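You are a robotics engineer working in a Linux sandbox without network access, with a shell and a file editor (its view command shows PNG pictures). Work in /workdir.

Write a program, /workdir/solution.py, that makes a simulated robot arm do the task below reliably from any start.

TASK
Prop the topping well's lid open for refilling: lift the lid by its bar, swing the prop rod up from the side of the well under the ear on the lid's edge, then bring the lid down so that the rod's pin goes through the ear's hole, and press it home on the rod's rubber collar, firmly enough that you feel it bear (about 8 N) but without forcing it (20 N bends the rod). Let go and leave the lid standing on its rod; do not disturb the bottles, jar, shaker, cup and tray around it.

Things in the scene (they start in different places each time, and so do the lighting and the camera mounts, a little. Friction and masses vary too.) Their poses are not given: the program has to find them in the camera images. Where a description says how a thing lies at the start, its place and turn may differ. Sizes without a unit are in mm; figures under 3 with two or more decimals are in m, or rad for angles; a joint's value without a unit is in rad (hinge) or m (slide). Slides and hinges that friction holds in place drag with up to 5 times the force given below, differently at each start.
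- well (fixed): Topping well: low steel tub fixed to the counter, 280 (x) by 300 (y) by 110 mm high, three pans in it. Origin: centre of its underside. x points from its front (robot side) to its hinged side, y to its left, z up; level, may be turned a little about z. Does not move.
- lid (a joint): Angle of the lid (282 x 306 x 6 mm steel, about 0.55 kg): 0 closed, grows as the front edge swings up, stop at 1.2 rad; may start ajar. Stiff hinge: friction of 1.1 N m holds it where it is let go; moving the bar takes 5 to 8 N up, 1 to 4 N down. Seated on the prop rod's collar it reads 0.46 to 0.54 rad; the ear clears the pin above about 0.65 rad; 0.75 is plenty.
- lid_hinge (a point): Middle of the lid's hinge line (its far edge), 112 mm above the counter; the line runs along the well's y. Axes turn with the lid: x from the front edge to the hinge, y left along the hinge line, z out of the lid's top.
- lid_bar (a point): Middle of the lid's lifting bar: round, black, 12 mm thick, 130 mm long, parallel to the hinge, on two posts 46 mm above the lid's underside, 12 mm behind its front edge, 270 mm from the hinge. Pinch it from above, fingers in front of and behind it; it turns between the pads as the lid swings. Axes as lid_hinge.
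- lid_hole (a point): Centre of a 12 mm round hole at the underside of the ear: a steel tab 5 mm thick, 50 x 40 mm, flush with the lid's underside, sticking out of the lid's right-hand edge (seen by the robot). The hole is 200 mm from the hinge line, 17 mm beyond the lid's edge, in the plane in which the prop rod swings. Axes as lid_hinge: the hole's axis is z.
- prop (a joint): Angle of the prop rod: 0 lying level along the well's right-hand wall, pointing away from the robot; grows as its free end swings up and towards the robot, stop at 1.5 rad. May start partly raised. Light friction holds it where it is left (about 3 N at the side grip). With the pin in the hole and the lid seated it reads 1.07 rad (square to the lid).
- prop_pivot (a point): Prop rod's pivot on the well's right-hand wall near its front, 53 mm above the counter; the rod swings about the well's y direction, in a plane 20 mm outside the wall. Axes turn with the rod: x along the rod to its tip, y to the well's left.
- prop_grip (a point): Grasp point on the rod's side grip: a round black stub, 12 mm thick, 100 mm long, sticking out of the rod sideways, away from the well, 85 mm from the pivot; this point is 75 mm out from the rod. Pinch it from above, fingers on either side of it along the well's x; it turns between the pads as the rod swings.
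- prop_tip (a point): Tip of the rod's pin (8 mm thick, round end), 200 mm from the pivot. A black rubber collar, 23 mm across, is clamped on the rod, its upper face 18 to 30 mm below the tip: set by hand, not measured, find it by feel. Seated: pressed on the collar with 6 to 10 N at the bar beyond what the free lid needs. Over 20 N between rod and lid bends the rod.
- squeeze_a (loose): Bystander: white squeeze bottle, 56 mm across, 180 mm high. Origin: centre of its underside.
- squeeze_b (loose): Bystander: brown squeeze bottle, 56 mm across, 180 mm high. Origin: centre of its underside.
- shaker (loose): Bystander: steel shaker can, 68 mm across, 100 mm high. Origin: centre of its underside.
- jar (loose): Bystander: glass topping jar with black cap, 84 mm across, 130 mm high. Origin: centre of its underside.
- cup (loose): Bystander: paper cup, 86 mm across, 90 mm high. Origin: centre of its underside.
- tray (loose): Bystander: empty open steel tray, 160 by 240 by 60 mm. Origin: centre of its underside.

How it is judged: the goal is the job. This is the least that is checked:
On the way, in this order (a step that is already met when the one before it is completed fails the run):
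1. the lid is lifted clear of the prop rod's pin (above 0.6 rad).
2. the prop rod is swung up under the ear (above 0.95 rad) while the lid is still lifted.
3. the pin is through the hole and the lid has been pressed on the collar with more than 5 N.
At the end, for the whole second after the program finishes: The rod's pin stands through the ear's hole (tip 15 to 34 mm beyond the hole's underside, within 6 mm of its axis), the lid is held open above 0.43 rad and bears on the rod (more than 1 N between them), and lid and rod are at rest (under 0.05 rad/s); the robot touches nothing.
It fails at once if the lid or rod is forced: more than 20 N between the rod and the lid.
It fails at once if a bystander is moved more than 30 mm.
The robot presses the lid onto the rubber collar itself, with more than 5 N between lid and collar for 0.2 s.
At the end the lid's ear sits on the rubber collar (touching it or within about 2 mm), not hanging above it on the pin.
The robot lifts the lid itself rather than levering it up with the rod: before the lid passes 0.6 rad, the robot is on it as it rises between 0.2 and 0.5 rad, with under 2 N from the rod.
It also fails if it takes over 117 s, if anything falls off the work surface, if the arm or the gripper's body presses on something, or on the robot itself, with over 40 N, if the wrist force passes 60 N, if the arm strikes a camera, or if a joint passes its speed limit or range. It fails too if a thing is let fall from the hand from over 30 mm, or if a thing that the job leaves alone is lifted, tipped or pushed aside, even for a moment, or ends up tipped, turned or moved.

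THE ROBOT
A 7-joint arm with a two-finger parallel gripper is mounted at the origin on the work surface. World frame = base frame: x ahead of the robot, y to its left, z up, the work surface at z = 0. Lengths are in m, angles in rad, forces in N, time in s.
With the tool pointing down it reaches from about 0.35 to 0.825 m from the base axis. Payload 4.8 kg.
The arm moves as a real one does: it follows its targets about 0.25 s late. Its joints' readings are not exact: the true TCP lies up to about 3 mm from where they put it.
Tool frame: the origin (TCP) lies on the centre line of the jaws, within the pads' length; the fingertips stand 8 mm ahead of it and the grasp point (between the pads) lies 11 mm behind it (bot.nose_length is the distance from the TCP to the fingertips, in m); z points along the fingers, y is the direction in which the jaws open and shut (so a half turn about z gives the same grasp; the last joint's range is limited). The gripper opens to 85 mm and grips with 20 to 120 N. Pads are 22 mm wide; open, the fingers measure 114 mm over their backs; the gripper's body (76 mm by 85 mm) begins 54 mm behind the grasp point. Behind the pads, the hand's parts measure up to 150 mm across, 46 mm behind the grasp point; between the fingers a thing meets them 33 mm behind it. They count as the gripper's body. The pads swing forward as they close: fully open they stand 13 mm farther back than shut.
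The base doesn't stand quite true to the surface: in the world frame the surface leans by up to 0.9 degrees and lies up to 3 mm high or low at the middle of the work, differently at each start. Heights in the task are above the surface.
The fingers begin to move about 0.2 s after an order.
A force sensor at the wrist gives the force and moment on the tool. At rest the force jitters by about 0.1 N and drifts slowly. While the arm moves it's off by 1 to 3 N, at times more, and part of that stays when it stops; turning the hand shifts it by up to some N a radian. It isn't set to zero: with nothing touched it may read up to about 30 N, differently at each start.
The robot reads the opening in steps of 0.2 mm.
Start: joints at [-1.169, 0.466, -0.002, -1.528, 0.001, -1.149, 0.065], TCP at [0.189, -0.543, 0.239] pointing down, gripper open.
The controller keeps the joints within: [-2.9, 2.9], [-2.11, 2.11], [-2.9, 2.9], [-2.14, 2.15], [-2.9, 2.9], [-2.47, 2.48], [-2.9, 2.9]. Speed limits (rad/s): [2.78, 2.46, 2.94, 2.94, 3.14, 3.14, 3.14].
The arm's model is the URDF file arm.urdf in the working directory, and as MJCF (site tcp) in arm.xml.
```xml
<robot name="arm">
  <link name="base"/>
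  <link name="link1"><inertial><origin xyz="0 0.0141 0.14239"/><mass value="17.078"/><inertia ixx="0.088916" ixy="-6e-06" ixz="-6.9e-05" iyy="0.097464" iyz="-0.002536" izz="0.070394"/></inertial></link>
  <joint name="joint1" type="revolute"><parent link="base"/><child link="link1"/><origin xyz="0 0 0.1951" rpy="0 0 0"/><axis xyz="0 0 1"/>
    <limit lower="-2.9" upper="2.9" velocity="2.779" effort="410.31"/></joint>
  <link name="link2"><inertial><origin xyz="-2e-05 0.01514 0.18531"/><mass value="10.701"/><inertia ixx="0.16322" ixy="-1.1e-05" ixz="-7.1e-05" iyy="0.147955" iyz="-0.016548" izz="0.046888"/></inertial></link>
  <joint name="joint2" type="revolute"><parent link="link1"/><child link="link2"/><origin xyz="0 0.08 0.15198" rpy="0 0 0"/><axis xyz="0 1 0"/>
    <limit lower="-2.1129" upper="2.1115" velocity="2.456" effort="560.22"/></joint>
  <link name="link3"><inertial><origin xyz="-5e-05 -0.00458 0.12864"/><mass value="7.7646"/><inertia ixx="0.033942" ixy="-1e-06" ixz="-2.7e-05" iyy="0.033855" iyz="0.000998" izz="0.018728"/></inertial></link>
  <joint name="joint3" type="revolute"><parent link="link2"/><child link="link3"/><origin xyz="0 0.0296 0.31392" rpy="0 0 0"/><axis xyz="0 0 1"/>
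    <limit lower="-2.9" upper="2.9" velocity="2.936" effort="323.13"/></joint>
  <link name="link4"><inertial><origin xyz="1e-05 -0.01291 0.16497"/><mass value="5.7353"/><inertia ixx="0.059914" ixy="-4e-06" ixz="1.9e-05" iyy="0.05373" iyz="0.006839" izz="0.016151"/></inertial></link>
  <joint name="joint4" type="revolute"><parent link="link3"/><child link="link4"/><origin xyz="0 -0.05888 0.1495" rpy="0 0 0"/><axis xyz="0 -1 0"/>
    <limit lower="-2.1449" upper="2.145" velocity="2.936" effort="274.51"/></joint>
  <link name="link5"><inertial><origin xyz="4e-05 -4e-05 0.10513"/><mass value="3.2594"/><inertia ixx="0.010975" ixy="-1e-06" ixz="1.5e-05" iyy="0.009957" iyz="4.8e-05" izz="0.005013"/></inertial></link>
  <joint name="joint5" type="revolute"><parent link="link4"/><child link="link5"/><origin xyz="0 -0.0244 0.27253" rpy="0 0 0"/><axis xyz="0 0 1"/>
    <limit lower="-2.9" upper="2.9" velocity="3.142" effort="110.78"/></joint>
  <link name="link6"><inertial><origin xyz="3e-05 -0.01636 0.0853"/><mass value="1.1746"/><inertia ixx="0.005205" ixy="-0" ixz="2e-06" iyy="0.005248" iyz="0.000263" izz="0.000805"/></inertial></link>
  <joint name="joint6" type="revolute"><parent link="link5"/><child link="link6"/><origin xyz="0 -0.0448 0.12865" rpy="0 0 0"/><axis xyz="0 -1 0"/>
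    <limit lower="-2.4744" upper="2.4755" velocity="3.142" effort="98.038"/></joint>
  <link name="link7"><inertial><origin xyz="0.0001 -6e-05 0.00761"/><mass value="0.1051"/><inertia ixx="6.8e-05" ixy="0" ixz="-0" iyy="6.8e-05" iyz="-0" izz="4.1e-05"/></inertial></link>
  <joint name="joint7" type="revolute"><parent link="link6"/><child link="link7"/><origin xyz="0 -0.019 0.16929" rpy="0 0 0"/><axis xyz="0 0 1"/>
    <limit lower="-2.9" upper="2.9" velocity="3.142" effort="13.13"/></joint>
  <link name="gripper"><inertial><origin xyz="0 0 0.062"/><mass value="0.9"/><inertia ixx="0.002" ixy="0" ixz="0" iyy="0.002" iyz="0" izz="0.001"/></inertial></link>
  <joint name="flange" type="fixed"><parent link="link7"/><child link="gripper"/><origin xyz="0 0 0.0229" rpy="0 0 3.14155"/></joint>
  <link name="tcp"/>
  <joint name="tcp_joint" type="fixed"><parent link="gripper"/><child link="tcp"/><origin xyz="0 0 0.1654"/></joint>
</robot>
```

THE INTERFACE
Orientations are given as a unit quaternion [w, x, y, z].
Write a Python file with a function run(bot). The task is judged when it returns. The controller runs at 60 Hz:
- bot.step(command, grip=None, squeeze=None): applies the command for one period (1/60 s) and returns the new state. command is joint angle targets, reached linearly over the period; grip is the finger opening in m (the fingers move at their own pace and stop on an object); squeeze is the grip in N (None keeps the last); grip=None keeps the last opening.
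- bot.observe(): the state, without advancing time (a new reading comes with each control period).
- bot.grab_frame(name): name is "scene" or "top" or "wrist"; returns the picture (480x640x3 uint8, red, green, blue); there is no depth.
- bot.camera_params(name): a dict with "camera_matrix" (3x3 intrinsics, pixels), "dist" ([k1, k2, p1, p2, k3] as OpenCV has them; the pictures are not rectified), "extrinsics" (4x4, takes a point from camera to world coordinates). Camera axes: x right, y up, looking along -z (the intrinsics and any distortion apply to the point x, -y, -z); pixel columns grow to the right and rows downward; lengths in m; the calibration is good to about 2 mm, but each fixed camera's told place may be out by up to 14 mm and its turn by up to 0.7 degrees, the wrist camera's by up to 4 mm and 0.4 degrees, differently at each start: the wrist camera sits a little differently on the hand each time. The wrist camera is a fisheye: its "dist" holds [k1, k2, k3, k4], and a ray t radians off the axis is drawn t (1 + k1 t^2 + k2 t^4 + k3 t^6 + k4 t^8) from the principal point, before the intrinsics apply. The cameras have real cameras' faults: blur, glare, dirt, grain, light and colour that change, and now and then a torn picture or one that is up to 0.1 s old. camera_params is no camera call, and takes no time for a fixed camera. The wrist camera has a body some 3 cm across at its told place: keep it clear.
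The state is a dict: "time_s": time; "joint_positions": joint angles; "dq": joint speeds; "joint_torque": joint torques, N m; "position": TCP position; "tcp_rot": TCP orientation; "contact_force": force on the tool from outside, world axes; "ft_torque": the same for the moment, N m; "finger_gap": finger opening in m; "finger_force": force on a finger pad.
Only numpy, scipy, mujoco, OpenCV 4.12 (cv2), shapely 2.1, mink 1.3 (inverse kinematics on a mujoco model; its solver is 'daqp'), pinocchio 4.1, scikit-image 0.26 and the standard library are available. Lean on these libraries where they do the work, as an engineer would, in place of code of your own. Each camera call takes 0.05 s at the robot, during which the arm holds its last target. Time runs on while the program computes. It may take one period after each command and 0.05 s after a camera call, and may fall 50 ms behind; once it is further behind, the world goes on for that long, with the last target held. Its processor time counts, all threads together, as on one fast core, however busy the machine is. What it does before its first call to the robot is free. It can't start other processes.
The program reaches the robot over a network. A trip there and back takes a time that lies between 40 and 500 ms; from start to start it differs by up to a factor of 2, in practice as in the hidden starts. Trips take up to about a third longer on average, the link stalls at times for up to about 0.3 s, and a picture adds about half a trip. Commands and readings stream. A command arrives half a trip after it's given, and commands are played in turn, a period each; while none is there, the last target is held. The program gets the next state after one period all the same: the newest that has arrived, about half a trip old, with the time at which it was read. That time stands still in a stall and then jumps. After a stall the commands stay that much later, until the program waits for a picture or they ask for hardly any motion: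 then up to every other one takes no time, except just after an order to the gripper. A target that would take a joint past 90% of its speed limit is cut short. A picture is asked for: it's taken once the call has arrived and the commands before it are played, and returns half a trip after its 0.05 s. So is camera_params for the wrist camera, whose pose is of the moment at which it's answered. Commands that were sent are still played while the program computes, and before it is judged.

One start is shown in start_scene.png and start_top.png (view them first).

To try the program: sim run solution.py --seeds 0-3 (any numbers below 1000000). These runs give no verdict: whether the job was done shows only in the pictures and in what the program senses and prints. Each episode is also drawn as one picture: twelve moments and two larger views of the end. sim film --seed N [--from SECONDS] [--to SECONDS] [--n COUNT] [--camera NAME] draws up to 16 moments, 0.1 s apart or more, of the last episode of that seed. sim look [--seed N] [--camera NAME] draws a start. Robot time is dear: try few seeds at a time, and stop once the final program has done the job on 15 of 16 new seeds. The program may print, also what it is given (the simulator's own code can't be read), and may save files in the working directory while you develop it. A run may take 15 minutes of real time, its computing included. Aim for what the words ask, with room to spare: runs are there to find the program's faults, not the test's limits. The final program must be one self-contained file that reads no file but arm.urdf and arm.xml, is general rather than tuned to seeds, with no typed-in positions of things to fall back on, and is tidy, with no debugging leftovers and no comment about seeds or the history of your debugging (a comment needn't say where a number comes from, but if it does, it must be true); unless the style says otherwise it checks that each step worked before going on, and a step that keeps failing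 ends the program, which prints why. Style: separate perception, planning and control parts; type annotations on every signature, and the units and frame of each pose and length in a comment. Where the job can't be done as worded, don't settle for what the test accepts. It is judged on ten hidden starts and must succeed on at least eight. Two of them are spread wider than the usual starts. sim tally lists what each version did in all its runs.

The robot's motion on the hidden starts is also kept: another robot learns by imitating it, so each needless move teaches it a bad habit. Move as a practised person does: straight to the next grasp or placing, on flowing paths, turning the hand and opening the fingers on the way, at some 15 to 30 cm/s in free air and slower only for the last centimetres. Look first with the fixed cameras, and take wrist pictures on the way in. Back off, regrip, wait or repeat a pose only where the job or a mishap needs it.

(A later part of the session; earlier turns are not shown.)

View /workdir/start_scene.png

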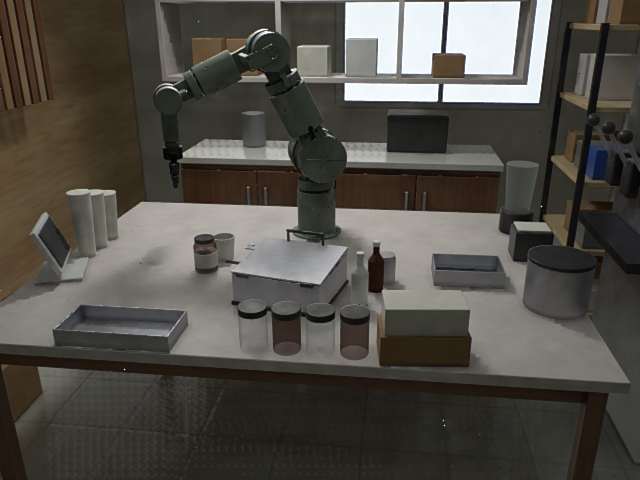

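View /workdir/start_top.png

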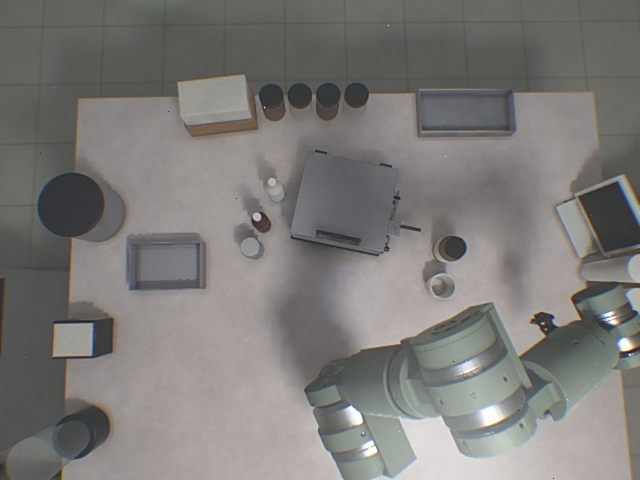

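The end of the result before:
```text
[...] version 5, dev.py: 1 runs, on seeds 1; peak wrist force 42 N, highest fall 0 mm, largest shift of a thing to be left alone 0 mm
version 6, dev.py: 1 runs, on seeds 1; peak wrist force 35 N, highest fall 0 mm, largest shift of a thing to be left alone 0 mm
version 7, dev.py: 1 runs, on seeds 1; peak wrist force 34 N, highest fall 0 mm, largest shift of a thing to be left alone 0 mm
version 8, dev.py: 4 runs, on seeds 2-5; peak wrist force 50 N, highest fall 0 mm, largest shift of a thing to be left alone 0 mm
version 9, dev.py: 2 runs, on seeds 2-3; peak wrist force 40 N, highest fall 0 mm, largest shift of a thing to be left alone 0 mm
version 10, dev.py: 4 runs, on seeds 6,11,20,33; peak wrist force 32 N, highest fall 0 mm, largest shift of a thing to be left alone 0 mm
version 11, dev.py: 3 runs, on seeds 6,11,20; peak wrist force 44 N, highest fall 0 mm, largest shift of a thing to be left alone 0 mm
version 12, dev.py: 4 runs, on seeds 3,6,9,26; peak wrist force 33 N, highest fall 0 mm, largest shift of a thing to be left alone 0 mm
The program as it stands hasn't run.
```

```bash
cd /workdir; cat part1.py part2.py > full.py; cat > ik1.py <<'E'
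import numpy as np, full as S, mujoco
from scipy.spatial.transform import Rotation
m=mujoco.MjModel.from_xml_path('arm.xml');d=mujoco.MjData(m)
class B:
    def __init__(s): s.q=np.array([-1.169,0.466,-0.002,-1.528,0.001,-1.149,0.065]);s.t=0;s.Q=[]
    def observe(s):
        d.qpos[:7]=s.q;mujoco.mj_kinematics(m,d)
        return dict(time_s=s.t,joint_positions=s.q.copy(),position=d.site('tcp').xpos.copy(),tcp_rot=Rotation.from_matrix(d.site('tcp').xmat.reshape(3,3)).as_quat(scalar_first=True),contact_force=np.zeros(3),finger_gap=.04)
    def step(s,q,grip=None,squeeze=None): s.q=np.array(q);s.t+=1/60;s.Q.append(s.q);return s.observe()
for x,y,yaw in [(.53,0,0),(.5,0,0),(.48,0,0),(.46,0,0),(.48,.15,-.4),(.48,.15,.4),(.48,-.15,.4),(.48,-.15,-.4),(.5,.25,.45),(.5,.25,-.45),(.68,.25,.4),(.68,-.2,.4),(.68,-.2,-.4),(.72,-.15,.4)]:
    b=B();a=S.Arm(b);W=S.pose(S.turn(yaw*S.EZ),np.array([x,y,0]));out=[]
    def go(v,g,name):
        n=len(b.Q);a.travel([S.apply(W,p) for p in v],W@g);rep(name)
    def rep(name):
        out.append(f"{name}:{np.degrees(np.linalg.norm(Rotation.from_matrix(a.tool[:3,:3]@a.target[:3,:3].T).as_rotvec())):.0f}")
    try:
        go([],S.WELL_LOOK,'look');go([],S.LID_BAR.grasp(0),'bar')
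        for t in np.linspace(0,.73,150): a.step(W@S.LID_BAR.grasp(t))
        go([S.beside_ear(-.045)],S.GRIP_LOOK,'glook');go([],S.SIDE_GRIP.grasp(0),'g0')
        for t in np.linspace(0,1.07,100): a.step(W@S.SIDE_GRIP.grasp(t))
        rep('g1');go([],S.PIN_LOOK,'pin');go([],S.LID_BAR.grasp(.73),'b')
    except S.StepFailed as e: out.append(str(e))
    Q=np.array(b.Q);print(x,y,yaw,*out,'qmax',np.abs(Q).max(0).round(2),'dq',(np.abs(np.diff(Q,axis=0)).max()*60).round(2))
E
python ik1.py
cat > inj1.py <<'E'

_sr = Job.set_rod
_n = [0]
def _bad(self, vias):
    global ROD_RAISED
    _n[0] += 1
    if _n[0] == 1:
        ROD_RAISED += OFF
        try: _sr(self, vias)
        finally: ROD_RAISED -= OFF
    else: _sr(self, vias)
Job.set_rod = _bad
E
(cat part1.py part2.py devwrap.py; echo "OFF=0.045"; cat inj1.py) > dev.py; sim run dev.py --seeds 9; python sm.py 1
```

```text
0.53 0 0 look:0 bar:0 glook:0 g0:0 g1:0 pin:0 b:0 qmax [1.17 0.68 0.   2.11 0.25 1.39 1.66] dq 1.06
0.5 0 0 look:0 bar:2 glook:0 g0:0 g1:0 pin:0 b:0 qmax [1.17 0.64 0.12 2.11 0.25 1.37 1.67] dq 1.1
0.48 0 0 look:0 bar:4 glook:0 g0:0 g1:0 pin:0 b:0 qmax [1.17 0.62 0.2  2.11 0.25 1.37 1.67] dq 1.12
0.46 0 0 look:0 bar:6 glook:0 g0:0 g1:0 pin:0 b:0 qmax [1.17 0.59 0.28 2.11 0.25 1.36 1.68] dq 1.18
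0.48 0.15 -0.4 look:0 bar:0 glook:2 g0:4 g1:7 pin:0 b:0 qmax [1.17 0.56 0.4  2.11 0.39 1.37 2.57] dq 1.21
0.48 0.15 0.4 look:0 bar:2 glook:0 g0:0 g1:0 pin:0 b:0 qmax [1.17 0.68 0.1  2.11 0.23 1.38 1.55] dq 1.12
0.48 -0.15 0.4 look:0 bar:0 glook:0 g0:0 g1:0 pin:0 b:0 qmax [1.17 0.9  0.   2.08 0.14 1.6  0.91] dq 1.34
0.48 -0.15 -0.4 look:0 bar:2 glook:0 g0:0 g1:0 pin:0 b:0 qmax [1.17 0.61 0.1  2.11 0.27 1.37 1.8 ] dq 1.2
0.5 0.25 0.45 look:0 bar:0 glook:0 g0:0 g1:0 pin:0 b:0 qmax [1.17 0.71 0.   2.04 0.26 1.4  1.68] dq 1.03
0.5 0.25 -0.45 look:0 bar:0 glook:5 g0:4 g1:6 pin:0 b:0 qmax [1.17 0.55 0.34 2.11 0.42 1.36 2.77] dq 1.2
0.68 0.25 0.4 look:0 bar:0 glook:0 g0:0 g1:0 pin:0 b:0 qmax [1.17 1.   0.   1.77 0.25 1.65 1.58] dq 0.97
0.68 -0.2 0.4 look:0 bar:0 the hand's path is out of the arm's reach qmax [1.17 1.16 0.   1.53 0.08 2.05 0.91] dq 9.83
0.68 -0.2 -0.4 look:0 bar:0 glook:0 g0:0 g1:0 pin:0 b:0 qmax [1.17 0.9  0.   1.61 0.27 1.52 1.77] dq 0.96
0.72 -0.15 0.4 look:0 bar:0 the hand's path is out of the arm's reach qmax [1.17 1.14 0.   1.53 0.07 2.02 0.99] dq 8.12
seed 9: ran (59.73 s, 0.46 s of it while the program computed)
  peaks (forces smoothed over 0.04 s; joint_speed as a share of its limit): {'wrist_N': 24.51, 'joint_speed': 0.31}
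  printed:
      look [ 0.562  -0.0844 -0.0021 -0.0073  0.0038  0.1364  0.1025  0.0202  0.0262]
      left lid's bar at 0.7328
      look [ 0.5616 -0.0846 -0.0022 -0.0087  0.0061  0.137   0.7298  0.0139  0.0259]
      left rod's side grip at 1.1137
      look [ 0.5615 -0.0846 -0.0016 -0.0063  0.0075  0.1367  0.7345  1.112   0.0261]
      collar predicted 0.4875 trip-delay 36
      left lid's bar at 0.6088
    Trying again: the pin met the ear beside its hole.
      left lid's bar at 0.7295
      look [ 0.5615 -0.0847 -0.0013 -0.0053  0.0076  0.1368  0.7267  1.1121  0.0261]
      left rod's side grip at 1.0607
      look [ 0.5614 -0.0847 -0.0011 -0.0054  0.0077  0.137   0.7267  1.0601  0.0262]
      collar predicted 0.4869 trip-delay 36
      left lid's bar at 0.4892
    Done: the lid stands on its rod at 0.489 rad, pressed with 7.4 N.
    log 361516_19615
seed 9 drawn, picture: /workdir/pics/film_26_9.png
1 run
361516_19615 TTTTTTT | c1.5s 22N s2.8s 19N(r -11..16) | c1.6s 3N s2.2s 25N e1.7s 20N | c1.2s 2N p5.1s |F|14 free 2.3 entry 11.3 peak 11.3 t>5.5 1.7 | c1.4s 11N s1.2s 17N(r -6..16) | c1.6s 7N s1.1s 16N e3.1s 19N | c1.2s 1N p8.5s |F|9 free 1.7 entry 0.4 peak 7.2 t>5.5 1.3 j4 -1.96
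```

```bash
cd /workdir; sed -i 's/^for x,y,yaw in .*/for x,y,yaw in [(.62,-.1,.3),(.65,-.1,.3),(.65,-.15,.3),(.65,-.15,.4),(.66,-.16,.4),(.67,-.17,.45),(.68,-.1,.4)]:/' ik1.py; python ik1.py
cat > inj2.py <<'E'

_rf = Job.reach_for
_cnt = {}
def _miss(self, handle, vias):
    _cnt[handle.name] = _cnt.get(handle.name, 0) + 1
    if _cnt[handle.name] == 1:
        keep = handle.depth; handle.depth = -0.022
        try: return _rf(self, handle, vias)
        finally: handle.depth = keep
    return _rf(self, handle, vias)
Job.reach_for = _miss
E
(cat part1.py part2.py devwrap.py; cat inj2.py) > dev.py; sim run dev.py --seeds 26; python sm.py 1
```

```text
0.62 -0.1 0.3 look:0 bar:0 glook:0 g0:0 g1:0 pin:0 b:0 qmax [1.17 1.08 0.   1.81 0.19 1.75 1.15] dq 1.33
0.65 -0.1 0.3 look:0 bar:0 glook:0 g0:0 g1:0 pin:0 b:0 qmax [1.17 1.21 0.   1.72 0.2  1.87 1.16] dq 1.44
0.65 -0.15 0.3 look:0 bar:0 the hand's path is out of the arm's reach qmax [1.17 1.29 0.   1.68 0.15 2.15 1.08] dq 14.97
0.65 -0.15 0.4 look:0 bar:0 the hand's path is out of the arm's reach qmax [1.17 1.17 0.   1.65 0.11 2.06 0.97] dq 7.48
0.66 -0.16 0.4 look:0 bar:0 the hand's path is out of the arm's reach qmax [1.17 1.15 0.   1.61 0.1  2.05 0.96] dq 7.51
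0.67 -0.17 0.45 look:0 bar:0 the hand's path is out of the arm's reach qmax [1.17 1.1  0.   1.56 0.08 1.99 0.9 ] dq 5.55
0.68 -0.1 0.4 look:0 bar:0 the hand's path is out of the arm's reach qmax [1.17 1.13 0.   1.61 0.11 2.01 1.06] dq 5.04
seed 26: ran (55.75 s, 0.57 s of it while the program computed)
  peaks (forces smoothed over 0.04 s; joint_speed as a share of its limit): {'wrist_N': 38.47, 'joint_speed': 0.32}
  printed:
      look [ 0.5556 -0.0794 -0.0018 -0.0008  0.0012  0.0989  0.0624  0.0956  0.0267]
    Trying again: the lid's bar is not between the fingers.
      left lid's bar at 0.0633
      look [ 0.5554 -0.081  -0.0014 -0.0016  0.0018  0.0983  0.0543  0.0951  0.0267]
      left lid's bar at 0.7412
      look [ 0.5556 -0.0813 -0.0014 -0.0029  0.002   0.0992  0.7382  0.0814  0.026 ]
    Trying again: the rod's side grip is not between the fingers.
      left rod's side grip at 0.0211
      look [ 0.5554 -0.0812 -0.0013 -0.004   0.0038  0.0998  0.7447  0.0728  0.0259]
      left rod's side grip at 1.0694
      look [ 0.5553 -0.0812 -0.0012 -0.0041  0.0036  0.0999  0.7448  1.0637  0.0259]
      collar predicted 0.4881 trip-delay 43
      left lid's bar at 0.4833
    Done: the lid stands on its rod at 0.483 rad, pressed with 8.4 N.
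    log 363717_19680
seed 26 drawn, picture: /workdir/pics/film_27_26.png
1 run
363717_19680 TTTTTFTT | c1.8s 2N | c1.7s 20N s3.7s 39N(r -21..38) | c1.8s 2N | c1.6s 4N s2.1s 23N e2.0s 17N | c1.4s 2N p12.1s |F|10 free 1.8 entry 0.1 peak 8.2 t>5.5 2.5 j4 -2.0
```

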